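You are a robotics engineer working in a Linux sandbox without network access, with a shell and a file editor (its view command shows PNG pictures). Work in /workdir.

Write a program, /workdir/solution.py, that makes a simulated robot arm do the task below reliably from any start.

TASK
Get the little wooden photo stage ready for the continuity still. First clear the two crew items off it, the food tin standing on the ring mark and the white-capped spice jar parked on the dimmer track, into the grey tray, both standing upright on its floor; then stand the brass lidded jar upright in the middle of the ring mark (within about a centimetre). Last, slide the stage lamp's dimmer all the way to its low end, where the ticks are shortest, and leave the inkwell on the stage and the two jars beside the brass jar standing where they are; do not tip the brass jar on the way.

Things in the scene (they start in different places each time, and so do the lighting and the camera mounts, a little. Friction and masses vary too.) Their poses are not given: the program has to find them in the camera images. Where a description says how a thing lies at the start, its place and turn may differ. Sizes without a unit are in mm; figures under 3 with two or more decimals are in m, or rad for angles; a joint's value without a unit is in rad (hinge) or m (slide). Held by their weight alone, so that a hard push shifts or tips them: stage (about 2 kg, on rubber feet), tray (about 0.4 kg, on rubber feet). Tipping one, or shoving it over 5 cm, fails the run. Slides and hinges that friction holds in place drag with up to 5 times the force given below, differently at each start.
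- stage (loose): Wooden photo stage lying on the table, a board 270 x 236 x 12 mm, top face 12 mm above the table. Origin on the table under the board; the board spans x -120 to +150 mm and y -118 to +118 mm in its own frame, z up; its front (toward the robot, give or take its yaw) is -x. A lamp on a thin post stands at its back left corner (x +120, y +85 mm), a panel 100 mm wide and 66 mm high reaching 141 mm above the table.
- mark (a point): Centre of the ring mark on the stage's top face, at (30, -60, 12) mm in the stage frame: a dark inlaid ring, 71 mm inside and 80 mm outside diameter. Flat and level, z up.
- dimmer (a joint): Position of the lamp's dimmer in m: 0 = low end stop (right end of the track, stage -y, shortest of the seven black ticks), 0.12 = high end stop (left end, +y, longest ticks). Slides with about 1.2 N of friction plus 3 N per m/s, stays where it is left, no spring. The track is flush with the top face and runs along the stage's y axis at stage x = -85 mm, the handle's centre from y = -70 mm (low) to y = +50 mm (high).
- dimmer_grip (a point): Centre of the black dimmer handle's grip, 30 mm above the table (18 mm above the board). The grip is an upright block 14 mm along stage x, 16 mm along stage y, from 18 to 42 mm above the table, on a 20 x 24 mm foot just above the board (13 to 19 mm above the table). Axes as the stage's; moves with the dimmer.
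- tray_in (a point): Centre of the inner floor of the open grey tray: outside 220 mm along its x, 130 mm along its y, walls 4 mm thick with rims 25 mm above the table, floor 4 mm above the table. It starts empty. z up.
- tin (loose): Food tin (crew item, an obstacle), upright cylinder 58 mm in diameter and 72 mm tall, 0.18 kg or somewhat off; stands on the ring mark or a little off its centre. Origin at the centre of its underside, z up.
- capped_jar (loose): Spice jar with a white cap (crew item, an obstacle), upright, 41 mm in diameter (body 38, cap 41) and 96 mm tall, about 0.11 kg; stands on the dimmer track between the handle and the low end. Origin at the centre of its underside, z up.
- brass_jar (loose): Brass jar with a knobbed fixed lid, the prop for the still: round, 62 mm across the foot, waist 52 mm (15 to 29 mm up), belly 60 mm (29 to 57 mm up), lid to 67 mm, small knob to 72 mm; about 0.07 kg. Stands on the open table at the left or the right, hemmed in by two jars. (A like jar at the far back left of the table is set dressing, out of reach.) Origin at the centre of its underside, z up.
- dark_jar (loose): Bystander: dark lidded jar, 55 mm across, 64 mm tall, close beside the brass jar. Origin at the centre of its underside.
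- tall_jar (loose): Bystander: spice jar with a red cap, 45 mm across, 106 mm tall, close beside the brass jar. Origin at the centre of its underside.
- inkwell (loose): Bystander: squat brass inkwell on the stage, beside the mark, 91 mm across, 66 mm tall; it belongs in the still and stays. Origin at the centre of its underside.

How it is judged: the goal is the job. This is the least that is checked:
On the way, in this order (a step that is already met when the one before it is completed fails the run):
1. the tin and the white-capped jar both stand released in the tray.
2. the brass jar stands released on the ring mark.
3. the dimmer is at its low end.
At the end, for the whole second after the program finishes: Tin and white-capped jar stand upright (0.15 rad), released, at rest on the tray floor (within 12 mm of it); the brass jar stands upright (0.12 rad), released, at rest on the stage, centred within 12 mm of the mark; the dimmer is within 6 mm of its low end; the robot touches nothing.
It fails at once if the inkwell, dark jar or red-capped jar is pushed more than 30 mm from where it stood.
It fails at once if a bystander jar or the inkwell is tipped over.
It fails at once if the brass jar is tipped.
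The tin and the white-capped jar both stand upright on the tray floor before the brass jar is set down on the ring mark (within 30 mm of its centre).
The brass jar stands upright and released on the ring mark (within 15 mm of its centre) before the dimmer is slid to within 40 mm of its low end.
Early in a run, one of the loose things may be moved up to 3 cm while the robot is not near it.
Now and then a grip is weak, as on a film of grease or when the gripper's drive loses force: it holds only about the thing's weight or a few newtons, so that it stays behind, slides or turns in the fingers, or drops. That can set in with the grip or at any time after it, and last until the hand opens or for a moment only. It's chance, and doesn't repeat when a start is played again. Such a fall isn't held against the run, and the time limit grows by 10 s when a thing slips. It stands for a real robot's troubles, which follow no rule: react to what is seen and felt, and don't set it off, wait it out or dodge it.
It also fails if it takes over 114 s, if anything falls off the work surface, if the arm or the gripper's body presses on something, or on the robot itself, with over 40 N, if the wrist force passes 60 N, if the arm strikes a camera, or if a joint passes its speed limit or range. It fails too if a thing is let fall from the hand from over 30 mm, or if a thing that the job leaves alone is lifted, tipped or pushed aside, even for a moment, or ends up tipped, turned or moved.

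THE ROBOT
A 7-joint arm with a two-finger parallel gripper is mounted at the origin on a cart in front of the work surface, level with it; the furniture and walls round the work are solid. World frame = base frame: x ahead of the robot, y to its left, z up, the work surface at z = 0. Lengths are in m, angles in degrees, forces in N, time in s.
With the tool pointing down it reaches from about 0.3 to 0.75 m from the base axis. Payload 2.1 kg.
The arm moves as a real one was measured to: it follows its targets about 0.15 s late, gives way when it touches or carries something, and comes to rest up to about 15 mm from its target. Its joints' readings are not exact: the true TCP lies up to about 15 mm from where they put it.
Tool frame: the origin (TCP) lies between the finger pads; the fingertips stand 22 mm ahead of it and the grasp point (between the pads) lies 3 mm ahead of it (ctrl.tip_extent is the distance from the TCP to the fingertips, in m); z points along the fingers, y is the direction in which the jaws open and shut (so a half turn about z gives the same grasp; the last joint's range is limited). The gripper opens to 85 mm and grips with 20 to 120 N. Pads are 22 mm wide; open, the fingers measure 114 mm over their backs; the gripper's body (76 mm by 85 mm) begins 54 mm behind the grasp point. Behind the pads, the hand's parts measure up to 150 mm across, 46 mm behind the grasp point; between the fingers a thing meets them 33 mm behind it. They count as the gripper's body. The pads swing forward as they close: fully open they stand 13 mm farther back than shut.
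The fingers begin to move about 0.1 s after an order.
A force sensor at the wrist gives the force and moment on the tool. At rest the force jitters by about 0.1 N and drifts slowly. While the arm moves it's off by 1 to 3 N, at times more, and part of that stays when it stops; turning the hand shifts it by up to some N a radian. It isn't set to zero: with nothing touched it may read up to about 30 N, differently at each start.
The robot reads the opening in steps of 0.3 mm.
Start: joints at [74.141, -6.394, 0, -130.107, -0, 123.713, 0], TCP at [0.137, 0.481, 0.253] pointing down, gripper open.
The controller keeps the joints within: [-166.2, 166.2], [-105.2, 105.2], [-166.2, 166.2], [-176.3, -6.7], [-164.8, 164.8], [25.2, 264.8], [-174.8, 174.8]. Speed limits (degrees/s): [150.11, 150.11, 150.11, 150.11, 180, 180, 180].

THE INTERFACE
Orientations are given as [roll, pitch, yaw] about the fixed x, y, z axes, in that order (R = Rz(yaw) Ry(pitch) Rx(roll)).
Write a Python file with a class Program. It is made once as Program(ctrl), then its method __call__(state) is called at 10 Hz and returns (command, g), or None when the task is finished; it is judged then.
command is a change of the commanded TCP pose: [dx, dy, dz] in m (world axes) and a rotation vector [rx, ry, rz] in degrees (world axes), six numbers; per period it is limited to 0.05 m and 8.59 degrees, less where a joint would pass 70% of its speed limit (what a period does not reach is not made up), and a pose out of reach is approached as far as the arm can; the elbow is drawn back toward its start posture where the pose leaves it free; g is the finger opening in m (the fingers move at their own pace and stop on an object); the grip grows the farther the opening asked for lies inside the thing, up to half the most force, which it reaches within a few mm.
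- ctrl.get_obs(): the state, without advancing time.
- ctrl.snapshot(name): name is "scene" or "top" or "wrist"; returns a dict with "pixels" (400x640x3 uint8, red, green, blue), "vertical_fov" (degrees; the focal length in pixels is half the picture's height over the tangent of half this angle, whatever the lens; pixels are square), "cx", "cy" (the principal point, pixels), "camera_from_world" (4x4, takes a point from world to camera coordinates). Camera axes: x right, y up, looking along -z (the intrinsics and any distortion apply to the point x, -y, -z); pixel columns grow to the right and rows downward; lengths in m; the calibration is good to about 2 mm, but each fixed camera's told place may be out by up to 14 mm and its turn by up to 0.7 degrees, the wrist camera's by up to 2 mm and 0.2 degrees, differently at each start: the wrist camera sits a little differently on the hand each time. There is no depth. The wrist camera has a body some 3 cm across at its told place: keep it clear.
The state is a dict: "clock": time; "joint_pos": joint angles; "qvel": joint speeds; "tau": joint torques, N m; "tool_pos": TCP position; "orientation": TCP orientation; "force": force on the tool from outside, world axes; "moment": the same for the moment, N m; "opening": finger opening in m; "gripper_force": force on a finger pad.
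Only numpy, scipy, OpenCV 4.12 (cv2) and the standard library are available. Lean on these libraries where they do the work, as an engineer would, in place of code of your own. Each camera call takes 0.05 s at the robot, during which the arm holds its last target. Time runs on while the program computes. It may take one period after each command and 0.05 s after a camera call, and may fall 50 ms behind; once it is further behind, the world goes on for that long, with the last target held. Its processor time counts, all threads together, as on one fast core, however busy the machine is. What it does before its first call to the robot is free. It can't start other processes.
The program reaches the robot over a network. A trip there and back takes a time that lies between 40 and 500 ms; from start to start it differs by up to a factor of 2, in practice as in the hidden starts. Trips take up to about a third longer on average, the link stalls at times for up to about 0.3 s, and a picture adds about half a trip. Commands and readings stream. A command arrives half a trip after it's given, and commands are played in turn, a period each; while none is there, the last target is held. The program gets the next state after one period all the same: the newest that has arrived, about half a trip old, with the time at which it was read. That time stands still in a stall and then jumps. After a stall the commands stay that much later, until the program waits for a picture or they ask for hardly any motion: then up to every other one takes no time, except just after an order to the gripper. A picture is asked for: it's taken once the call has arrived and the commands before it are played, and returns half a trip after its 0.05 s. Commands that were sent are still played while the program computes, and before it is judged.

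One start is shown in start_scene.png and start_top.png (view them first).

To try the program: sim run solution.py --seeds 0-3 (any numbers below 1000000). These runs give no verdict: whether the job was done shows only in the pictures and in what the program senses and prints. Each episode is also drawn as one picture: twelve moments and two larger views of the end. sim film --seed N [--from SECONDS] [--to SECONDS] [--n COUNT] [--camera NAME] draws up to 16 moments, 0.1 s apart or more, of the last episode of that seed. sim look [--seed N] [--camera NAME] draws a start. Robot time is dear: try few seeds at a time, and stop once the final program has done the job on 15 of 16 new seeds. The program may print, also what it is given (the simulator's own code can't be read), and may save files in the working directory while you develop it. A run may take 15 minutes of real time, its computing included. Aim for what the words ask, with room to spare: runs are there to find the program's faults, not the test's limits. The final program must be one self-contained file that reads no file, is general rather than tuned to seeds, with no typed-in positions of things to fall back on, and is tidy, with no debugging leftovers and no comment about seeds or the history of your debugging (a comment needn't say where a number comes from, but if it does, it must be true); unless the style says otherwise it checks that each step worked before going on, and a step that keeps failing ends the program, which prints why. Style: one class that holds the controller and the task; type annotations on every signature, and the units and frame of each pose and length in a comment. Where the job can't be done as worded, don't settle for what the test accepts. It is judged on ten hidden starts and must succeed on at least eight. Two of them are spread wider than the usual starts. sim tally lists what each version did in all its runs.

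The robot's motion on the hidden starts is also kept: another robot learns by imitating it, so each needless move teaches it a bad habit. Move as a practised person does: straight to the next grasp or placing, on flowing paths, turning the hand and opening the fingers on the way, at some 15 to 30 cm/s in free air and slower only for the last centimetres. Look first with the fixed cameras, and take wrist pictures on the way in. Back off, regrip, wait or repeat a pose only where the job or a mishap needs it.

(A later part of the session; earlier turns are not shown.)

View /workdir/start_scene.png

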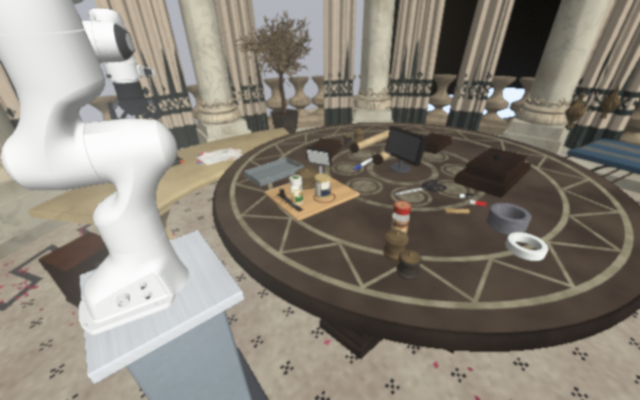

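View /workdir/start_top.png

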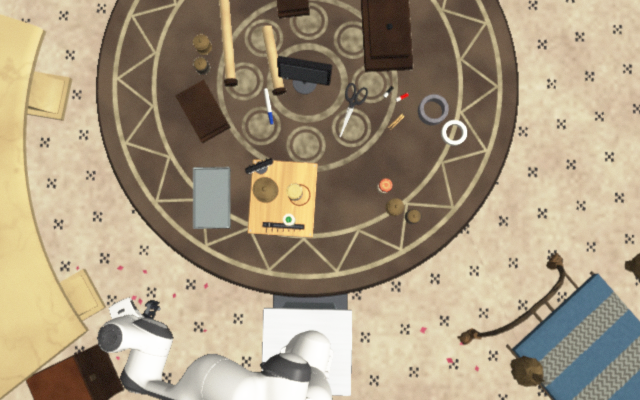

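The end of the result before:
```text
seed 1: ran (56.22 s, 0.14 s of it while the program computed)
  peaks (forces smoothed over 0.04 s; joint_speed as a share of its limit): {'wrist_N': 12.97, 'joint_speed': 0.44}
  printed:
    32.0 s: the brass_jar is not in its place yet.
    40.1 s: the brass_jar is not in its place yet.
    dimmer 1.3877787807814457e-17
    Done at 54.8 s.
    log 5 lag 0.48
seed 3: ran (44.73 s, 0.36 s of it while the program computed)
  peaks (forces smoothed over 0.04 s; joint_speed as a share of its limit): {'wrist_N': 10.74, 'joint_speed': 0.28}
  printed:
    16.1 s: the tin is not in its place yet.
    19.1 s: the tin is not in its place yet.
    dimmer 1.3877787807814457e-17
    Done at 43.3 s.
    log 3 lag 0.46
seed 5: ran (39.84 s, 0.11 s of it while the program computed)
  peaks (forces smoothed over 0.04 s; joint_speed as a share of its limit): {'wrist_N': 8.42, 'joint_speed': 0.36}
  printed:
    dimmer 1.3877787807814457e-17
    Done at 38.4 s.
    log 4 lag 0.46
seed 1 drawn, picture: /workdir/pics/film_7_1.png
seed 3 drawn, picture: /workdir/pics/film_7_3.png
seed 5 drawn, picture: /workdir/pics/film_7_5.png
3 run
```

```bash
cd /workdir; python3 show.py 3; cp m.png m2.png; python3 show.py 5; python3 show.py 5 26 40.5;  python3 show.py 3 13 19.5
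```

View /workdir/m.png

View /workdir/m2.png

```text
2 4.4 stage pos [633.3 -91.5   5.1] 3.9 moved [1.1 5.6 5.1] score 0.86 agree 0.85
2 4.4 capped_jar pos [ 593.4 -155.9   17.3] 0.0 moved [-0.4  0.6  0.2] score 1.00 agree 1.00
2 4.4 tin pos [ 666.9 -140.8   17.1] 0.0 moved [-2.7 -2.7  0. ] score 0.57 agree 0.62
3 9.2 tray pos [524.7 379.    4.6] -30.5 moved [33.2 -3.8 -0.5] score 1.00 agree 1.00
4 10.8 tray pos [522.7 379.2   1.3] -30.5 moved [-2.   0.2 -3.3] score 0.88 agree 0.85
4 10.8 capped_jar pos [479.7 402.   10. ] 0.0 moved [ 2.7 -0.4  4.6] score 0.99 agree 0.98
5 14.2 stage pos [634.3 -94.4   2.9] 4.0 moved [ 1.  -3.  -2.2] score 0.81 agree 0.86
5 14.2 tin pos [ 672.  -140.8   13.9] 0.0 moved [ 4.   2.9 -1. ] score 0.67 agree 0.60
6 17.4 stage pos [634.1 -95.2   2.5] 4.0 moved [-0.1 -0.7 -0.4] score 0.86 agree 0.84
6 17.4 tin pos [ 674.6 -140.7   12.8] 0.0 moved [ 2.8  0.8 -0.7] score 0.73 agree 0.60
7 20.2 stage pos [634.2 -95.2   2.4] 4.1 moved [ 0.   0.  -0.2] score 0.85 agree 0.86
7 20.2 tin pos [ 673.8 -142.    12.1] 0.0 moved [-0.9 -1.3 -0.5] score 0.69 agree 0.68
8 25.0 tray pos [523.  375.5   3.6] -30.5 moved [ 0.4 -3.7  2.3] score 1.00 agree 1.00
8 25.0 capped_jar pos [480.3 397.5  12.2] 0.0 moved [ 0.3 -0.8  0. ] score 1.00 agree 0.87
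9 26.9 tray pos [520.7 377.3   3.8] -30.3 moved [-2.3  1.8  0.2] score 0.72 agree 0.85
9 26.9 tin pos [560.7 348.8  12.4] 0.0 moved [-2.4 -1.1  4.6] score 0.90 agree 0.86
10 30.6 brass_jar pos [ 423.8 -329.3   -1.5] 0.0 moved [-1.3  0.  -6.6] score 0.83 agree 1.00
10 30.6 dark_jar pos [ 410.3 -252.8   -1.5] 0.0 moved [-2.1  0.5  0. ] score 0.81 agree 0.97
10 30.6 tall_jar pos [ 387.7 -403.7   -1.5] 0.0 moved [ 5.5 -0.4  0. ] score 0.94 agree 1.00
11 34.8 stage pos [634.5 -93.4   2.2] 4.1 moved [ 0.3  1.8 -0.1] score 0.90 agree 0.93
12 36.9 stage pos [634.8 -91.6   2.6] 4.3 moved [0.4 1.8 0.4] score 0.76 agree 0.77
12 36.9 brass_jar on wood pos [ 667.9 -149.7   14.7] 0.0 moved [-1.   0.3  0.1] score 0.81 agree 0.93
13 39.0 stage pos [639.1 -90.2   4.5] 4.2 moved [4.3 1.4 1.9] score 0.90 agree 0.93
14 43.3 stage pos [ 638.9 -101.6    3.1] 6.8 moved [ -0.2 -11.4  -1.4] score 0.67 agree 0.97
2 3.6 stage pos [502.7 110.5   1.7] 18.7 moved [ 17.5 -28.6   1.7] score 0.85 agree 0.88
2 3.6 capped_jar pos [462.9  30.6  14.6] 0.0 moved [-0.4  2.8  0.9] score 1.00 agree 1.00
3 8.6 tray pos [576.7 418.2   4. ] -7.6 moved [ 29.6 -10.4   2.3] score 0.82 agree 1.00
4 10.7 tray pos [574.8 418.4   4.3] -7.5 moved [-1.8  0.2  0.3] score 0.88 agree 0.87
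4 10.7 capped_jar pos [525.7 425.    9.6] 0.0 moved [0.  1.  1.3] score 1.00 agree 1.00
5 13.5 stage pos [501.4 104.8   1.5] 18.8 moved [-1.3 -5.7 -0.2] score 0.83 agree 0.84
5 13.5 tin pos [557.8  59.8  13.7] 0.0 moved [-4.9  4.9  0.1] score 0.78 agree 0.82
5 13.5 inkwell pos [517.9 177.8  13.5] 0.0 moved [0.9 2.6 0. ] score 0.67 agree 0.58
6 18.1 tray pos [587.1 412.3   3.8] -7.8 moved [12.3 -6.1 -0.5] score 1.00 agree 1.00
6 18.1 capped_jar pos [526.2 421.3   9.1] 0.0 moved [-11.8   2.2   0. ] score 0.99 agree 1.00
7 20.2 tray pos [581.  413.8   3.9] -7.6 moved [-6.1  1.4  0.1] score 0.77 agree 0.78
7 20.2 tin pos [634.9 405.7  13.1] 0.0 moved [ 2.7 -1.5  5.2] score 1.00 agree 0.96
8 24.5 brass_jar pos [ 420.2 -392.4   -0.7] 0.0 moved [-8.7 -6.3 -2.4] score 0.81 agree 1.00
8 24.5 dark_jar pos [ 353.4 -351.1   -0.7] 0.0 moved [-2.8  0.3  0. ] score 0.82 agree 1.00
8 24.5 tall_jar pos [ 464.4 -458.4   -0.7] 0.0 moved [6.  1.2 0. ] score 0.81 agree 1.00
9 29.6 stage pos [500.4 105.9   0.7] 19.1 moved [-1.   1.1 -0.9] score 0.91 agree 0.92
9 29.6 inkwell pos [517.3 179.8  12.7] 0.0 moved [0.8 0.8 0. ] score 0.66 agree 0.62
10 32.0 stage pos [500.1 107.8   1.1] 19.2 moved [-0.3  1.9  0.4] score 0.71 agree 0.77
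10 32.0 brass_jar on wood pos [558.   52.5  10.4] 0.0 moved [ 9.  -8.  -2.6] score 0.78 agree 0.62
11 33.3 stage pos [500.9 105.    1. ] 18.8 moved [ 0.8 -2.8 -0. ] score 0.81 agree 0.88
11 33.3 brass_jar on wood pos [549.9  53.3  10. ] 0.0 moved [-8.4  4.  -0.4] score 0.72 agree 0.95
12 36.7 stage pos [500.  106.    1.1] 19.2 moved [-0.9  1.   0. ] score 0.85 agree 0.95
13 40.1 stage pos [500.2 108.1   1.4] 19.3 moved [0.1 2.1 0.3] score 0.78 agree 0.76
13 40.1 brass_jar on wood pos [553.7  56.    9.4] 0.0 moved [ 6.5 -5.7 -4. ] score 0.75 agree 0.62
14 41.5 stage pos [500.8 105.    1.1] 18.9 moved [ 0.6 -3.1 -0.3] score 0.82 agree 0.88
14 41.5 brass_jar on wood pos [546.4  57.    9. ] 0.0 moved [-7.6  4.4 -0.1] score 0.62 agree 0.90
15 45.3 stage pos [500.2 106.1   1.2] 19.2 moved [-0.6  1.   0.1] score 0.88 agree 0.95
16 48.3 stage pos [500.1 108.    1.3] 19.3 moved [-0.1  1.9  0.1] score 0.78 agree 0.76
16 48.3 brass_jar on wood pos [553.8  57.1   6.8] 0.0 moved [ 6.8 -4.7 -6.4] score 0.70 agree 0.66
17 50.4 stage pos [505.3 112.1   2. ] 19.0 moved [5.2 4.1 0.7] score 0.90 agree 0.95
18 54.8 stage pos [507.3  99.6   1.7] 21.7 moved [  2.  -12.5  -0.2] score 0.70 agree 0.96
26.12 [ 420.2 -392.4   48.3] -48 [0.1 1.5 0.5] trim [ 5.2 -0.3  0. ] F [-1.5 -3.9 -2.2] 44 85.1 0 transfer/pick/hold 
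26.23 [ 420.2 -392.4   48.3] -48 [1.1 2.  0.5] trim [ 5.2 -0.3  0. ] F [-1.2 -3.5 -2.1] 44 85.1 0 transfer/pick/hold 
26.32 [ 420.2 -392.4   48.3] -48 [1.7 2.6 0.3] trim [ 5.2 -0.3  0. ] F [-1.  -3.5 -2.2] 44 83.7 0 transfer/pick/hold 
26.38 [ 420.2 -392.4   48.3] -48 [2.  2.9 0.1] trim [ 5.2 -0.3  0. ] F [-1.6 -3.5 -2.1] 44 74.9 0 transfer/pick/hold 
26.47 [ 420.2 -392.4   48.3] -48 [ 2.2  3.1 -0. ] trim [ 5.2 -0.3  0. ] F [-1.6 -3.5 -2.3] 44 63.4 0 transfer/pick/hold 
26.56 [ 420.2 -392.4   50.2] -48 [ 3.   2.  -0.7] trim [ 5.2 -0.3  0. ] F [-2.1 -3.7 -2.2] 44 53.9 63 transfer/place/travel/follow 
26.71 [ 420.2 -392.4   56.9] -48 [ 3.4  1.9 -7.6] trim [ 5.2 -0.3  0. ] F [-1.9 -3.6 -2.7] 44 53.9 63 transfer/place/travel/follow 
26.80 [ 420.2 -392.4   71.6] -48 [  3.4   2.1 -22.8] trim [ 5.2 -0.3  0. ] F [-2.1 -3.4  1.2] 44 53.9 63 transfer/place/travel/follow 
26.80 [ 420.2 -392.4   93.8] -48 [  3.4   2.1 -45. ] trim [ 5.2 -0.3  0. ] F [-2.1 -3.4  1.2] 44 53.9 63 transfer/place/travel/follow 
27.02 [ 421.2 -389.1  117.1] -48 [  2.6  -1.5 -68.3] trim [ 5.2 -0.3  0. ] F [-1.7 -3.1  0.4] 44 53.9 63 transfer/place/travel/follow 
27.11 [ 424.7 -376.9  132.4] -48 [ -0.8 -13.8 -83.6] trim [ 5.2 -0.3  0. ] F [-1.7 -3.5 -0.7] 44 53.9 63 transfer/place/travel/follow 
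27.22 [ 430.7 -355.8  138.3] -47 [ -6.6 -35.3 -89.2] trim [ 5.2 -0.3  0. ] F [-1.5 -3.6 -3.2] 44 53.9 63 transfer/place/travel/follow 
27.29 [ 438.4 -329.1  137.8] -47 [-13.4 -63.2 -87.1] trim [ 5.2 -0.3  0. ] F [-2.  -3.2 -4.4] 44 53.9 63 transfer/place/travel/follow 
27.42 [ 446.1 -302.2  136.8] -46 [-16.2 -94.7 -73.5] trim [ 5.2 -0.3  0. ] F [-1.5 -3.6 -3.8] 44 53.9 63 transfer/place/travel/follow 
27.47 [ 453.8 -275.4  135.5] -46 [ -22.  -123.   -62.8] trim [ 5.2 -0.3  0. ] F [-2.  -3.8 -5.4] 44 53.9 63 transfer/place/travel/follow 
27.61 [ 461.5 -248.6  134.1] -45 [ -25.5 -147.7  -25.9] trim [ 5.2 -0.3  0. ] F [-1.5 -3.9 -1.7] 44 53.9 63 transfer/place/travel/follow 
27.69 [ 469.3 -221.7  132.8] -45 [ -29.7 -166.1   -5.2] trim [ 5.2 -0.3  0. ] F [-1.5 -6.1 -0.7] 44 53.9 63 transfer/place/travel/follow 
27.79 [ 477.  -194.9  131.4] -44 [ -31.6 -172.8    8. ] trim [ 5.2 -0.3  0. ] F [-3.3 -6.2  0.4] 44 53.9 63 transfer/place/travel/follow 
27.92 [ 484.7 -168.1  130.1] -44 [ -31.1 -160.8    6.9] trim [ 5.2 -0.3  0. ] F [-2.5 -4.3 -2.5] 44 53.9 63 transfer/place/travel/follow 
28.00 [ 492.4 -141.2  128.7] -43 [ -33.5 -160.1    3.6] trim [ 5.2 -0.3  0. ] F [-1.3 -4.4 -3.4] 44 53.9 63 transfer/place/travel/follow 
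28.11 [ 500.1 -114.4  127.4] -42 [ -33.7 -155.8    1.5] trim [ 5.2 -0.3  0. ] F [-0.4 -2.8 -2.9] 44 53.9 63 transfer/place/travel/follow 
28.21 [507.8 -87.6 126. ] -42 [ -34.4 -156.5    2. ] trim [ 5.2 -0.3  0. ] F [-1.8 -3.4 -2.7] 44 53.9 63 transfer/place/travel/follow 
28.30 [515.5 -60.8 124.7] -41 [ -35.8 -159.2    3.1] trim [ 5.2 -0.3  0. ] F [-1.2 -4.9 -3.5] 44 53.9 63 transfer/place/travel/follow 
28.38 [523.2 -33.9 123.4] -41 [ -37.8 -163.2    4. ] trim [ 5.2 -0.3  0. ] F [-1.6 -5.  -2.9] 44 53.9 63 transfer/place/travel/follow 
28.52 [530.9  -7.1 122. ] -40 [ -36.1 -153.     4.1] trim [ 5.2 -0.3  0. ] F [-0.2 -4.2 -1.3] 44 53.9 63 transfer/place/travel/follow 
28.62 [538.1  18.  120.7] -40 [ -36.4 -150.9    4.3] trim [ 5.2 -0.3  0. ] F [-2.3 -4.5 -3. ] 44 53.9 63 transfer/place/travel/follow 
28.72 [544.1  38.7 119.7] -39 [ -36.  -144.5    5.1] trim [ 5.2 -0.3  0. ] F [-1.6 -4.2 -2.4] 44 53.9 63 transfer/place/travel/follow 
28.80 [547.7  51.3 119.1] -39 [ -34.8 -134.7    6. ] trim [ 5.2 -0.3  0. ] F [-0.8 -2.8 -2.4] 44 53.9 63 transfer/place/travel/follow 
28.88 [549.2  56.6 118.8] -39 [ -32.4 -117.5    6.6] trim [ 5.2 -0.3  0. ] F [-0.4 -5.  -0.9] 44 53.9 63 transfer/place/travel/follow 
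29.02 [549.5  57.4 118.8] -39 [-26.2 -80.3   6.2] trim [ 5.2 -0.3  0. ] F [-1.  -4.3 -2.9] 44 53.9 63 transfer/place/travel/follow 
29.10 [549.4  57.5 116.9] -39 [-21.5 -60.8   7.7] trim [ 5.2 -0.3  0. ] F [-1.3 -3.9 -3.7] 44 53.9 63 transfer/place/follow 0.07
29.72 [549.2  57.8 110.5] -39 [2.6 0.6 7.1] trim [ 5.2 -0.3  0. ] F [-1.4 -4.  -2.7] 44 53.9 63 transfer/place/follow 
29.80 [548.9  58.3  99.2] -39 [ 2.9 -0.  18.4] trim [ 5.2 -0.3  0. ] F [-1.6 -3.8 -3. ] 44 53.9 63 transfer/place/follow 
29.92 [548.7  58.6  86.6] -39 [ 3.1 -0.4 31. ] trim [ 5.2 -0.3  0. ] F [-1.5 -4.  -2.8] 44 53.9 63 transfer/place/follow 
30.01 [548.7  58.7  76.6] -39 [ 3.2 -0.4 41. ] trim [ 3.7 -0.1  0. ] F [-1.5 -3.8 -2.8] 44 53.9 63 transfer/place/follow 
30.08 [548.7  58.7  70.1] -39 [ 3.  -0.4 47.1] trim [ 3.7 -0.1  0. ] F [-1.5 -3.9 -2.4] 44 53.9 63 transfer/place/follow 
30.22 [548.7  58.7  66.6] -39 [ 0.9 -0.4 45.1] trim [ 3.7 -0.1  0. ] F [-1.4 -3.5 -2.2] 44 53.9 63 transfer/place/follow 
30.30 [548.7  58.7  65.1] -39 [-0.2 -0.1 38.7] trim [ 4.6 -0.2  0. ] F [-1.  -3.3 -1.6] 44 53.9 63 transfer/place/follow 
30.40 [548.7  58.7  64.9] -39 [-0.6  0.3 26.4] trim [ 4.6 -0.2  0. ] F [-1.  -3.3 -3.8] 44 53.9 63 transfer/place/follow 
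30.51 [548.7  58.7  63.1] -39 [-0.7  0.7 17. ] trim [ 5.3 -0.6  0. ] F [-1.2 -4.1 -3.2] 44 53.9 63 transfer/place 
30.61 [548.7  58.7  61.3] -39 [-0.7  0.8 11. ] trim [ 5.3 -0.6  0. ] F [-1.1 -3.7 -2.5] 44 53.9 63 transfer/place 
30.70 [548.7  58.7  59.5] -39 [-0.6  0.9  8. ] trim [ 5.3 -0.6  0. ] F [-1.6 -3.8 -3.3] 44 53.9 63 transfer/place 
30.81 [548.7  58.7  57.7] -39 [-0.3  0.8  6.9] trim [ 5.3 -0.6  0. ] F [-1.6 -4.3 -2.7] 44 53.9 63 transfer/place 
30.90 [548.7  58.7  55.9] -39 [-0.   0.6  8.2] trim [ 5.3 -0.6  0. ] F [-1.4 -4.  -2.7] 44 53.9 63 transfer/place 
31.01 [548.7  58.7  54.1] -39 [ 0.2  0.2 10. ] trim [ 5.3 -0.6  0. ] F [-1.4 -3.9 -2.8] 44 53.9 63 transfer/place 
31.08 [548.7  58.7  52.3] -39 [ 0.3 -0.2 11.4] trim [ 5.3 -0.6  0. ] F [-1.1 -3.8 -2.8] 44 53.9 63 transfer/place 
31.23 [548.7  58.7  50.5] -39 [ 0.3 -0.6 11. ] trim [ 5.3 -0.6  0. ] F [-1.4 -3.7 -2.5] 44 53.9 63 transfer/place 
31.30 [548.7  58.7  60.7] -39 [ 0.8 -0.5  0. ] trim [ 5.3 -0.6  0. ] F [-1.6 -4.   0.6] 85 53.9 63 transfer/place 
31.40 [548.7  58.7  60.7] -39 [ 1.2 -0.5  0. ] trim [ 5.3 -0.6  0. ] F [-2.2 -3.9  1.3] 85 53.9 63 transfer/place 
31.52 [548.7  58.7  62.5] -39 [ 1.5 -0.6 -2. ] trim [ 5.3 -0.6  0. ] F [-2.4 -3.8  3.4] 85 53.9 63 transfer/pick/travel/follow 0.05
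32.06 [548.7  58.7  69.2] -39 [ 2.  -1.4 -9.7] trim [ 5.3 -0.6  0. ] F [-1.5 -3.7 -2. ] 85 85.1 0 transfer/pick/travel/follow 
32.18 [548.7  58.7  84. ] -39 [  2.   -1.3 -24.4] trim [ 5.3 -0.6  0. ] F [-1.5 -3.6 -2. ] 85 85.1 0 transfer/pick/travel/follow 
32.28 [549.1  58.4 105.5] -39 [  1.6  -1.  -45.9] trim [ 5.3 -0.6  0. ] F [-1.5 -3.7 -2. ] 85 85.1 0 transfer/pick/travel/follow 
32.37 [551.3  57.  127.7] -39 [ -0.5   0.4 -68.1] trim [ 5.3 -0.6  0. ] F [-1.6 -3.6 -2.2] 85 85.1 0 transfer/pick/travel/follow 
32.48 [554.4  54.9 144.2] -39 [ -2.3   2.5 -83.7] trim [ 5.3 -0.6  0. ] F [-1.9 -3.7 -2.5] 85 85.1 0 transfer/pick/travel/follow 
32.59 [557.1  53.1 152.1] -39 [ -0.5   4.6 -85.8] trim [ 5.3 -0.6  0. ] F [-1.3 -4.  -4. ] 85 85.1 0 transfer/pick/travel/follow 
32.68 [558.   52.5 154.4] -39 [  3.5   5.3 -76.3] trim [ 5.3 -0.6  0. ] F [-1.8 -4.  -3.7] 85 85.1 0 transfer/pick/travel/follow 
32.78 [558.   52.5 154.4] -39 [  6.6   4.8 -56.2] trim [ 5.3 -0.6  0. ] F [-1.6 -3.2 -1.8] 85 85.1 0 transfer/pick/travel/follow 
32.88 [557.7  52.6 153. ] -39 [  8.3   3.5 -34. ] trim [ 5.3 -0.6  0. ] F [-1.2 -3.2  0.4] 85 85.1 0 transfer/pick/follow 0.08
33.46 [556.7  52.7 148.2] -41 [ 9.7 -2.3  5.3] trim [ 5.3 -0.6  0. ] F [-1.5 -3.8 -2.2] 85 85.1 0 transfer/pick/follow 
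33.56 [554.8  52.8 139.4] -43 [11.5 -2.4 14.1] trim [ 5.3 -0.6  0. ] F [-1.7 -3.6 -2.2] 85 85.1 0 transfer/pick/follow 
33.65 [552.6  53.  127.9] -46 [13.8 -2.7 25.6] trim [-0.5  0.7  0. ] F [-1.6 -3.7 -2.1] 85 85.1 0 transfer/pick/follow 
33.77 [550.9  53.2 114.6] -48 [15.4 -3.  38.8] trim [-0.5  0.7  0. ] F [-1.3 -3.7 -2.2] 85 85.1 0 transfer/pick/follow 
33.82 [550.   53.3 100.1] -49 [16.2 -3.1 53.2] trim [-0.5  0.7  0. ] F [-1.3 -3.7 -2. ] 85 85.1 0 transfer/pick/follow 
33.95 [549.9  53.3  85.7] -49 [15.1 -3.1 64.7] trim [-0.5  0.7  0. ] F [-1.  -4.3 -1.6] 85 85.1 0 transfer/pick/follow 
34.06 [549.9  53.3  73.9] -49 [10.2 -3.4 68.2] trim [-0.5  0.7  0. ] F [-0.8 -4.3 -0.9] 85 85.1 0 transfer/pick/follow 
34.12 [549.9  53.3  65.9] -49 [ 5.5 -3.  69.5] trim [-0.5  0.7  0. ] F [-1.9 -3.9 -2.1] 85 85.1 0 transfer/pick/follow 
34.24 [549.9  53.3  61.4] -49 [-2.  -1.3 57.4] trim [0.6 1.4 0. ] F [-2.4 -3.7 -1.1] 85 85.1 0 transfer/pick/follow 
34.33 [549.9  53.3  59.4] -49 [-4.5 -0.8 46.5] trim [2.3 1.4 0. ] F [-2.  -4.4 -1.7] 85 85.1 0 transfer/pick/follow 
34.46 [549.9  53.3  59. ] -49 [-5.3 -1.2 29. ] trim [3.6 1.6 0. ] F [-1.5 -3.3 -2.5] 85 85.1 0 transfer/pick/follow 
34.57 [549.9  53.3  59. ] -49 [-5.  -1.6 15. ] trim [3.6 1.6 0. ] F [-1.5 -4.1 -1.8] 85 85.1 0 transfer/pick/hold 
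34.66 [549.9  53.3  59. ] -49 [-4.8 -1.6  6.1] trim [3.6 1.6 0. ] F [-1.3 -3.7 -2.6] 85 85.1 0 transfer/pick/hold 
34.75 [549.9  53.3  59. ] -49 [-4.5 -1.1  1. ] trim [3.6 1.6 0. ] F [-1.7 -4.1 -2.7] 85 85.1 0 transfer/pick/hold 
34.86 [549.9  53.3  59. ] -49 [-3.6 -0.6 -0.5] trim [3.6 1.6 0. ] F [-1.4 -3.9 -2.4] 44 85.1 0 transfer/pick/hold 
34.92 [549.9  53.3  59. ] -49 [-2.7 -0.4 -0. ] trim [3.6 1.6 0. ] F [-1.5 -3.8 -1.8] 44 85.1 0 transfer/pick/hold 
35.07 [549.9  53.3  59. ] -49 [-0.9 -0.4  1.1] trim [3.6 1.6 0. ] F [-1.3 -3.6 -1.8] 44 85.1 0 transfer/pick/hold 
35.17 [549.9  53.3  59. ] -49 [-0.9 -0.4  1.2] trim [3.6 1.6 0. ] F [-1.6 -3.5 -1.8] 44 85.1 0 transfer/pick/hold 
35.26 [549.9  53.3  59. ] -49 [-0.9 -0.4  1.2] trim [3.6 1.6 0. ] F [-1.5 -3.5 -2. ] 44 82.7 0 transfer/pick/hold 
35.34 [549.9  53.3  59. ] -49 [-0.9 -0.4  1.1] trim [3.6 1.6 0. ] F [-1.5 -3.5 -1.9] 44 71.5 0 transfer/pick/hold 
35.47 [549.9  53.3  60.9] -49 [-0.5 -0.3 -0.4] trim [3.6 1.6 0. ] F [-5.2 -3.7  9.7] 44 54.2 60 transfer/place/travel/follow 
35.55 [549.9  53.3  67.6] -49 [ 0.8 -0.2 -6. ] trim [3.6 1.6 0. ] F [-1.8 -3.7 -2.8] 44 53.9 62 transfer/place/travel/follow 
35.66 [549.9  53.5  81.5] -49 [  0.7  -0.5 -20.5] trim [3.6 1.6 0. ] F [-1.7 -3.6  0.8] 44 53.9 63 transfer/place/travel/follow 
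35.76 [549.6  54.4  97.3] -47 [  0.9  -1.4 -36.3] trim [3.6 1.6 0. ] F [-1.7 -3.7  0.6] 44 53.9 63 transfer/place/travel/follow 
35.87 [549.2  55.9 110.2] -44 [  1.4  -2.9 -49.1] trim [3.6 1.6 0. ] F [-2.  -3.6  0.4] 44 53.9 63 transfer/place/travel/follow 
35.96 [548.8  57.3 116.2] -40 [  2.   -4.3 -55. ] trim [3.6 1.6 0. ] F [-1.8 -3.7 -1.8] 44 53.9 63 transfer/place/travel/follow 
36.06 [548.6  57.9 118.3] -39 [  3.7  -4.6 -55.9] trim [3.6 1.6 0. ] F [-1.8 -3.7 -4.2] 44 53.9 63 transfer/place/travel/follow 
36.16 [548.6  58.  118.6] -39 [  8.5  -4.1 -49.6] trim [3.6 1.6 0. ] F [-1.7 -3.1 -5.1] 44 53.9 63 transfer/place/travel/follow 
36.27 [548.5  58.1 116.7] -39 [ 12.8  -2.9 -32.7] trim [3.6 1.6 0. ] F [-2.2 -3.5 -3.1] 44 53.9 63 transfer/place/follow 0.06
36.85 [548.4  58.4 110.3] -39 [8.2 0.1 6.3] trim [3.6 1.6 0. ] F [-1.3 -3.8 -3. ] 44 53.9 63 transfer/place/follow 
36.93 [548.2  58.8  99.1] -39 [ 8.4 -0.3 17.5] trim [-0.5  1.6  0. ] F [-1.4 -3.8 -2.9] 44 53.9 63 transfer/place/follow 
37.02 [548.   59.1  86.6] -39 [ 8.6 -0.7 29.9] trim [-2.7  1.8  0. ] F [-1.3 -3.9 -2.6] 44 53.9 63 transfer/place/follow 
37.12 [548.   59.2  76.8] -39 [ 8.6 -0.8 39.7] trim [-3.9  2.   0. ] F [-1.4 -3.9 -2.9] 44 53.9 63 transfer/place/follow 
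37.23 [548.   59.2  70.5] -39 [ 8.1 -0.8 45.5] trim [-3.9  2.   0. ] F [-1.2 -3.9 -2.4] 44 53.9 63 transfer/place/follow 
37.35 [548.   59.2  67.2] -39 [ 5.2 -1.1 45. ] trim [-2.7  2.4  0. ] F [-0.8 -3.2 -2. ] 44 53.9 63 transfer/place/follow 
37.42 [548.   59.2  65.8] -39 [ 1.1 -1.2 40.9] trim [-0.1  2.6  0. ] F [-0.6 -2.9 -0.9] 44 53.9 63 transfer/place/follow 
37.54 [548.   59.2  65.6] -39 [-5.6 -0.7 26.1] trim [2.5 2.5 0. ] F [-1.1 -3.4 -3.1] 44 53.9 63 transfer/place/follow 
37.64 [548.   59.2  65.6] -39 [-8.   0.2 13.5] trim [3.9 2.  0. ] F [-1.3 -3.4 -3.2] 44 53.9 63 transfer/place/hold 
37.73 [548.   59.2  65.6] -39 [-8.1  0.7  5. ] trim [3.9 2.  0. ] F [-1.3 -3.1 -3.9] 44 53.9 63 transfer/place/hold 
37.84 [548.   59.2  65.6] -39 [-7.5  0.9 -0.4] trim [3.9 2.  0. ] F [-1.5 -4.  -3. ] 44 53.9 63 transfer/place/hold 
37.93 [548.   59.2  65.6] -39 [-6.6  1.1 -1.4] trim [3.9 2.  0. ] F [-2.  -3.7 -3. ] 44 53.9 63 transfer/place/hold 
38.05 [548.   59.2  65.6] -39 [-3.9  1.3  0.1] trim [3.9 2.  0. ] F [-1.6 -3.6 -2.8] 44 53.9 63 transfer/place/hold 
38.13 [548.   59.2  63.8] -39 [-1.9  1.6  2.9] trim [3.9 2.  0. ] F [-1.3 -3.8 -2.6] 44 53.9 63 transfer/place 
38.24 [548.   59.2  62. ] -39 [-1.   1.7  4.7] trim [4.3 1.2 0. ] F [-1.1 -3.8 -3. ] 44 53.9 63 transfer/place 
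38.33 [548.   59.2  60.2] -39 [-1.1  1.7  5.9] trim [4.3 1.2 0. ] F [-1.4 -4.  -2.7] 44 53.9 63 transfer/place 
38.42 [548.   59.2  58.4] -39 [-1.3  1.6  7.3] trim [4.3 1.2 0. ] F [-1.3 -4.  -3. ] 44 53.9 63 transfer/place 
38.54 [548.   59.2  56.6] -39 [-1.3  1.6  9.1] trim [4.3 1.2 0. ] F [-1.1 -3.9 -2.9] 44 53.9 63 transfer/place 
38.65 [548.   59.2  54.8] -39 [-1.6  1.4 10.2] trim [4.3 1.2 0. ] F [-1.1 -3.4 -2.7] 44 53.9 63 transfer/place 
38.74 [548.   59.2  53. ] -39 [-2.   0.8 10.6] trim [5.1 1.2 0. ] F [-1.6 -3.9 -2.4] 44 53.9 63 transfer/place 
38.84 [548.   59.2  51.2] -39 [-2.2  0.3 10.4] trim [5.1 1.2 0. ] F [-1.5 -4.1 -2.8] 44 53.9 63 transfer/place 
38.91 [548.   59.2  49.4] -39 [-1.7  0.3 11.6] trim [5.1 1.2 0. ] F [-1.5 -3.7 -1.5] 44 53.9 63 transfer/place 
38.92 [548.   59.2  47.6] -39 [-1.6  0.3 13.5] trim [5.1 1.2 0. ] F [-1.1 -3.7 -2.2] 44 53.9 63 transfer/place 
38.92 [548.   59.2  45.8] -39 [-1.6  0.3 15.3] trim [5.1 1.2 0. ] F [-1.1 -3.7 -2.2] 44 53.9 63 transfer/place 
39.23 [548.   59.2  60.9] -39 [-1.1  0.3  0. ] trim [5.1 1.2 0. ] F [-2.4 -3.8  4.6] 85 53.9 63 transfer/place 
39.33 [548.   59.2  60.9] -39 [-0.7  0.3  0. ] trim [5.1 1.2 0. ] F [-2.5 -3.6  4.6] 85 53.9 63 transfer/place 
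39.43 [548.   59.2  62.8] -39 [-0.6  0.3 -1.9] trim [5.1 1.2 0. ] F [-2.5 -3.7  5.8] 85 53.9 63 transfer/pick/travel/follow 0.04
40.17 [548.   59.2  69.5] -39 [ 1.7  0.4 -8.7] trim [5.1 1.2 0. ] F [-1.6 -3.7 -1.9] 85 85.1 0 transfer/pick/travel/follow 
40.27 [548.   59.2  84.2] -39 [  1.7   0.5 -23.5] trim [5.1 1.2 0. ] F [-1.5 -3.8 -2.1] 85 85.1 0 transfer/pick/travel/follow 
40.38 [548.3  59.1 105.6] -39 [  1.4   0.6 -44.9] trim [5.1 1.2 0. ] F [-1.5 -3.8 -1.8] 85 85.1 0 transfer/pick/travel/follow 
40.48 [549.6  58.3 127.4] -40 [  0.1   1.4 -66.6] trim [5.1 1.2 0. ] F [-1.7 -3.8 -2.1] 85 85.1 0 transfer/pick/travel/follow 
13.13 [642.3 -68.  160. ] -52 [-38.9 109.2   1. ] trim [5. 2. 0.] F [ 2.  -0.3  1.2] 85 85.1 0 transfer/pick/travel/follow 
13.22 [650.5 -92.3 160.4] -56 [-40.1 113.2   1.4] trim [5. 2. 0.] F [ 0.7 -0.5  0.3] 85 85.1 0 transfer/pick/travel/follow 
13.33 [ 657.8 -113.9  160.7] -58 [-37.  106.3   0.8] trim [5. 2. 0.] F [ 1.2 -1.2  1.8] 85 85.1 0 transfer/pick/travel/follow 
13.39 [ 663.2 -129.9  161. ] -60 [-36.8 107.9   0.3] trim [5. 2. 0.] F [ 1.5 -1.   0.7] 85 85.1 0 transfer/pick/travel/follow 
13.53 [ 665.9 -138.1  161.1] -62 [-27.   81.2  -0.1] trim [5. 2. 0.] F [ 0.8 -1.4 -1.9] 85 85.1 0 transfer/pick/travel/follow 
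13.63 [ 666.8 -140.7  161.1] -62 [-20.1  59.4   0.4] trim [5. 2. 0.] F [ 1.7 -1.3 -0.4] 85 85.1 0 transfer/pick/travel/follow 
13.73 [ 666.9 -140.8  161.1] -62 [-12.7  36.1   1.1] trim [5. 2. 0.] F [ 2. -2. -0.] 85 85.1 0 transfer/pick/travel/follow 
13.83 [ 667.1 -140.8  159.3] -62 [-6.4 16.3  3.1] trim [5. 2. 0.] F [ 2.8 -1.8  0.4] 85 85.1 0 transfer/pick/follow 0.08
14.32 [ 667.9 -140.8  152.9] -62 [4.8 0.5 7.1] trim [5. 2. 0.] F [ 2.  -0.7 -0.1] 85 85.1 0 transfer/pick/follow 
14.43 [ 669.3 -140.8  141.2] -62 [ 3.2 -0.1 18.9] trim [5. 2. 0.] F [ 2.2 -0.7  0.1] 85 85.1 0 transfer/pick/follow 
14.53 [ 670.8 -140.8  126. ] -62 [ 1.6 -0.5 34. ] trim [5. 2. 0.] F [ 1.7 -0.8  0. ] 85 85.1 0 transfer/pick/follow 
14.64 [ 671.7 -140.8  110.1] -62 [ 0.7  0.3 49. ] trim [5. 2. 0.] F [ 1.7 -1.1  0.5] 85 85.1 0 transfer/pick/follow 
14.73 [ 672.  -140.8   95.3] -62 [-0.3  1.4 60.2] trim [5. 2. 0.] F [ 1.7 -0.4  1.6] 85 85.1 0 transfer/pick/follow 
14.84 [ 672.  -140.8   83.1] -62 [-2.9  2.7 62. ] trim [5. 2. 0.] F [ 1.3 -1.7  1.1] 85 85.1 0 transfer/pick/follow 
14.93 [ 672.  -140.8   74.5] -62 [-4.5  3.4 57.2] trim [5. 2. 0.] F [ 1.  -1.1  1.1] 85 85.1 0 transfer/pick/follow 
14.93 [ 672.  -140.8   69.7] -62 [-4.5  3.4 62.1] trim [7.2 0.3 0. ] F [ 1.  -1.1  1.1] 85 85.1 0 transfer/pick/follow 
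14.93 [ 672.  -140.8   67.4] -62 [-4.5  3.4 64.3] trim [ 8.4 -0.5  0. ] F [ 1.  -1.1  1.1] 85 85.1 0 transfer/pick/follow 
15.24 [ 672.  -140.8   66.9] -62 [-2.8  3.3 16.2] trim [ 8.4 -0.5  0. ] F [ 1.  -0.9 -1.1] 85 85.1 0 transfer/pick/follow 
15.34 [ 672.  -140.8   66.9] -62 [-1.7  3.  11. ] trim [ 8.4 -0.5  0. ] F [ 2.  -0.7 -0.6] 42 85.1 0 transfer/pick/hold 
15.44 [ 672.  -140.8   66.9] -62 [-0.9  3.2 10.1] trim [ 8.4 -0.5  0. ] F [ 1.8 -1.1  0.5] 42 85.1 0 transfer/pick/hold 
15.55 [ 672.  -140.8   66.9] -62 [-0.5  3.1  7. ] trim [ 8.4 -0.5  0. ] F [ 2.3 -0.6 -0.1] 42 85.1 0 transfer/pick/hold 
15.64 [ 672.  -140.8   66.9] -62 [0.3 2.1 3.2] trim [ 8.4 -0.5  0. ] F [ 2.6 -0.6  0.4] 42 85.1 0 transfer/pick/hold 
15.75 [ 672.  -140.8   66.9] -62 [1.5 1.  0.1] trim [ 8.4 -0.5  0. ] F [ 2.3 -1.  -0.4] 42 83.7 0 transfer/pick/hold 
15.83 [ 672.  -140.8   66.9] -62 [ 2.2  0.9 -0.5] trim [ 8.4 -0.5  0. ] F [ 2.1 -1.  -0.1] 42 72.9 0 transfer/pick/hold 
15.95 [ 672.  -140.8   68.8] -62 [ 3.2  0.9 -1.7] trim [ 8.4 -0.5  0. ] F [-5.8  1.1 27.3] 42 56.3 56 transfer/place/travel/follow 
16.02 [ 676.  -139.9   67.8] -61 [0. 0. 0.] trim [ 8.4 -0.5  0. ] F [ 1.5 -1.1 -2.2] 42 56.3 64 transfer/place/travel/follow 
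16.14 [ 676.  -139.9   69.7] -61 [-0.   0.  -2.3] trim [ 8.4 -0.5  0. ] F [ 1.  -0.6  1.9] 85 56.3 64 transfer/pick/travel/follow 
16.23 [ 676.  -139.9   76.4] -61 [ 0.  0. -9.] trim [ 8.4 -0.5  0. ] F [ 0.7 -0.5  2.7] 85 56.3 64 transfer/pick/travel/follow 
16.34 [ 676.  -139.9   91.1] -61 [  0.1  -0.  -23.8] trim [ 8.4 -0.5  0. ] F [ 0.5 -0.5  2.2] 85 56.3 64 transfer/pick/travel/follow 
16.44 [ 675.7 -140.   112.2] -61 [  0.5   0.  -44.8] trim [ 8.4 -0.5  0. ] F [ 1.1 -0.8 -0.2] 85 56.3 64 transfer/pick/travel/follow 
16.54 [ 674.6 -140.2  134. ] -61 [  2.3   0.8 -66.5] trim [ 8.4 -0.5  0. ] F [ 1.5 -1.  -1.8] 85 56.6 27 transfer/pick/travel/follow 
16.65 [ 673.3 -140.5  149.3] -61 [  6.1   1.8 -80.4] trim [ 8.4 -0.5  0. ] F [ 1.2 -0.7  0.1] 85 71.5 0 transfer/pick/travel/follow 
16.73 [ 672.2 -140.7  156.3] -61 [  9.8   1.7 -84.9] trim [ 8.4 -0.5  0. ] F [ 1.7 -1.1 -0.1] 85 81.4 0 transfer/pick/travel/follow 
16.84 [ 672.  -140.8  157.9] -61 [ 16.4   0.  -78.4] trim [ 8.4 -0.5  0. ] F [ 2.8  0.3 -2. ] 85 85.1 0 transfer/pick/travel/follow 
16.93 [ 672.1 -140.8  156. ] -61 [ 20.   -1.  -64.4] trim [ 8.4 -0.5  0. ] F [ 1.8  0.7 -1.1] 85 85.1 0 transfer/pick/follow 0.05
17.41 [ 672.5 -140.8  149.6] -61 [14.4 -1.4 10.4] trim [ 8.4 -0.5  0. ] F [ 2.1 -1.1 -0. ] 85 85.1 0 transfer/pick/follow 
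17.53 [ 673.3 -140.7  137.8] -61 [11.4 -0.8 19.5] trim [ 2.2 -0.1  0. ] F [ 1.8 -0.9 -0.5] 85 85.1 0 transfer/pick/follow 
17.64 [ 674.1 -140.7  122.6] -61 [10.5 -0.6 34.5] trim [-0.3 -0.   0. ] F [ 2.2 -0.7  0.1] 85 85.1 0 transfer/pick/follow 
17.75 [ 674.5 -140.7  106.7] -61 [ 9.6 -0.5 49.5] trim [-0.3 -0.   0. ] F [ 2.5 -1.   0.9] 85 85.1 0 transfer/pick/follow 
17.83 [ 674.6 -140.7   92.2] -61 [ 7.8 -0.1 60.6] trim [-0.3 -0.   0. ] F [2.2 0.1 1.3] 85 85.1 0 transfer/pick/follow 
17.95 [ 674.6 -140.7   80.5] -61 [ 1.   0.5 60. ] trim [ 3.5 -0.5  0. ] F [ 1.5 -0.7  0.7] 85 85.1 0 transfer/pick/follow 
18.03 [ 674.6 -140.7   72.5] -61 [-2.6  0.6 55.2] trim [ 7.2 -0.8  0. ] F [ 1.9 -1.5  1.2] 85 85.1 0 transfer/pick/follow 
18.15 [ 674.6 -140.7   68.1] -61 [-4.6  0.9 39.7] trim [ 7.2 -0.8  0. ] F [ 2.5 -2.1  0.1] 85 85.1 0 transfer/pick/follow 
18.23 [ 674.6 -140.7   66.2] -61 [-4.4  1.1 28.2] trim [ 5.7 -1.   0. ] F [ 2.6 -0.9 -0.1] 85 85.1 0 transfer/pick/follow 
18.35 [ 674.6 -140.7   65.8] -61 [-3.2  1.4 13.4] trim [ 4.2 -1.2  0. ] F [ 2.  -0.  -0.3] 85 85.1 0 transfer/pick/follow 
18.42 [ 674.6 -140.7   65.8] -61 [-2.   1.5  7.3] trim [ 4.2 -1.2  0. ] F [ 1.2 -0.5 -0.4] 42 85.1 0 transfer/pick/hold 
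18.52 [ 674.6 -140.7   65.8] -61 [0.1 1.3 1.8] trim [ 4.2 -1.2  0. ] F [ 2.9 -0.4 -0.1] 42 85.1 0 transfer/pick/hold 
18.64 [ 674.6 -140.7   65.8] -61 [ 0.6  0.8 -0.1] trim [ 4.2 -1.2  0. ] F [ 2.  -0.5 -0.1] 42 85.1 0 transfer/pick/hold 
18.73 [ 674.6 -140.7   65.8] -61 [ 0.5  0.1 -0.1] trim [ 4.2 -1.2  0. ] F [ 2.2 -0.5 -0.1] 42 84.4 0 transfer/pick/hold 
18.84 [ 674.6 -140.7   65.8] -61 [ 0.4 -0.3 -0.2] trim [ 4.2 -1.2  0. ] F [ 1.9 -0.6  0.1] 42 70.5 0 transfer/pick/hold 
18.94 [ 674.6 -140.7   67.7] -61 [ 1.1 -0.1 -1.7] trim [ 4.2 -1.2  0. ] F [-5.5  0.2 29.3] 42 56.3 56 transfer/place/travel/follow 
19.04 [ 676.2 -140.9   66.3] -60 [0. 0. 0.] trim [ 4.2 -1.2  0. ] F [ 2.  -0.5  2.1] 42 56.3 65 transfer/place/travel/follow 
19.15 [ 676.2 -140.9   68.2] -60 [-0.  -0.  -1.9] trim [ 4.2 -1.2  0. ] F [ 2.  -0.5  2.2] 85 56.3 64 transfer/pick/travel/follow 
19.25 [ 676.2 -140.9   74.9] -60 [-0.1 -0.  -8.7] trim [ 4.2 -1.2  0. ] F [ 2.5 -0.9 -0.3] 85 57.0 13 transfer/pick/travel/follow 
19.34 [ 676.2 -140.9   89.6] -60 [ -0.1  -0.  -23.5] trim [ 4.2 -1.2  0. ] F [ 2.2 -0.9 -0. ] 85 57.0 10 transfer/pick/travel/follow 
19.44 [ 676.1 -140.9  110.8] -60 [  0.    0.1 -44.7] trim [ 4.2 -1.2  0. ] F [ 1.8 -0.8  0.3] 85 57.6 0 transfer/pick/travel/follow
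```

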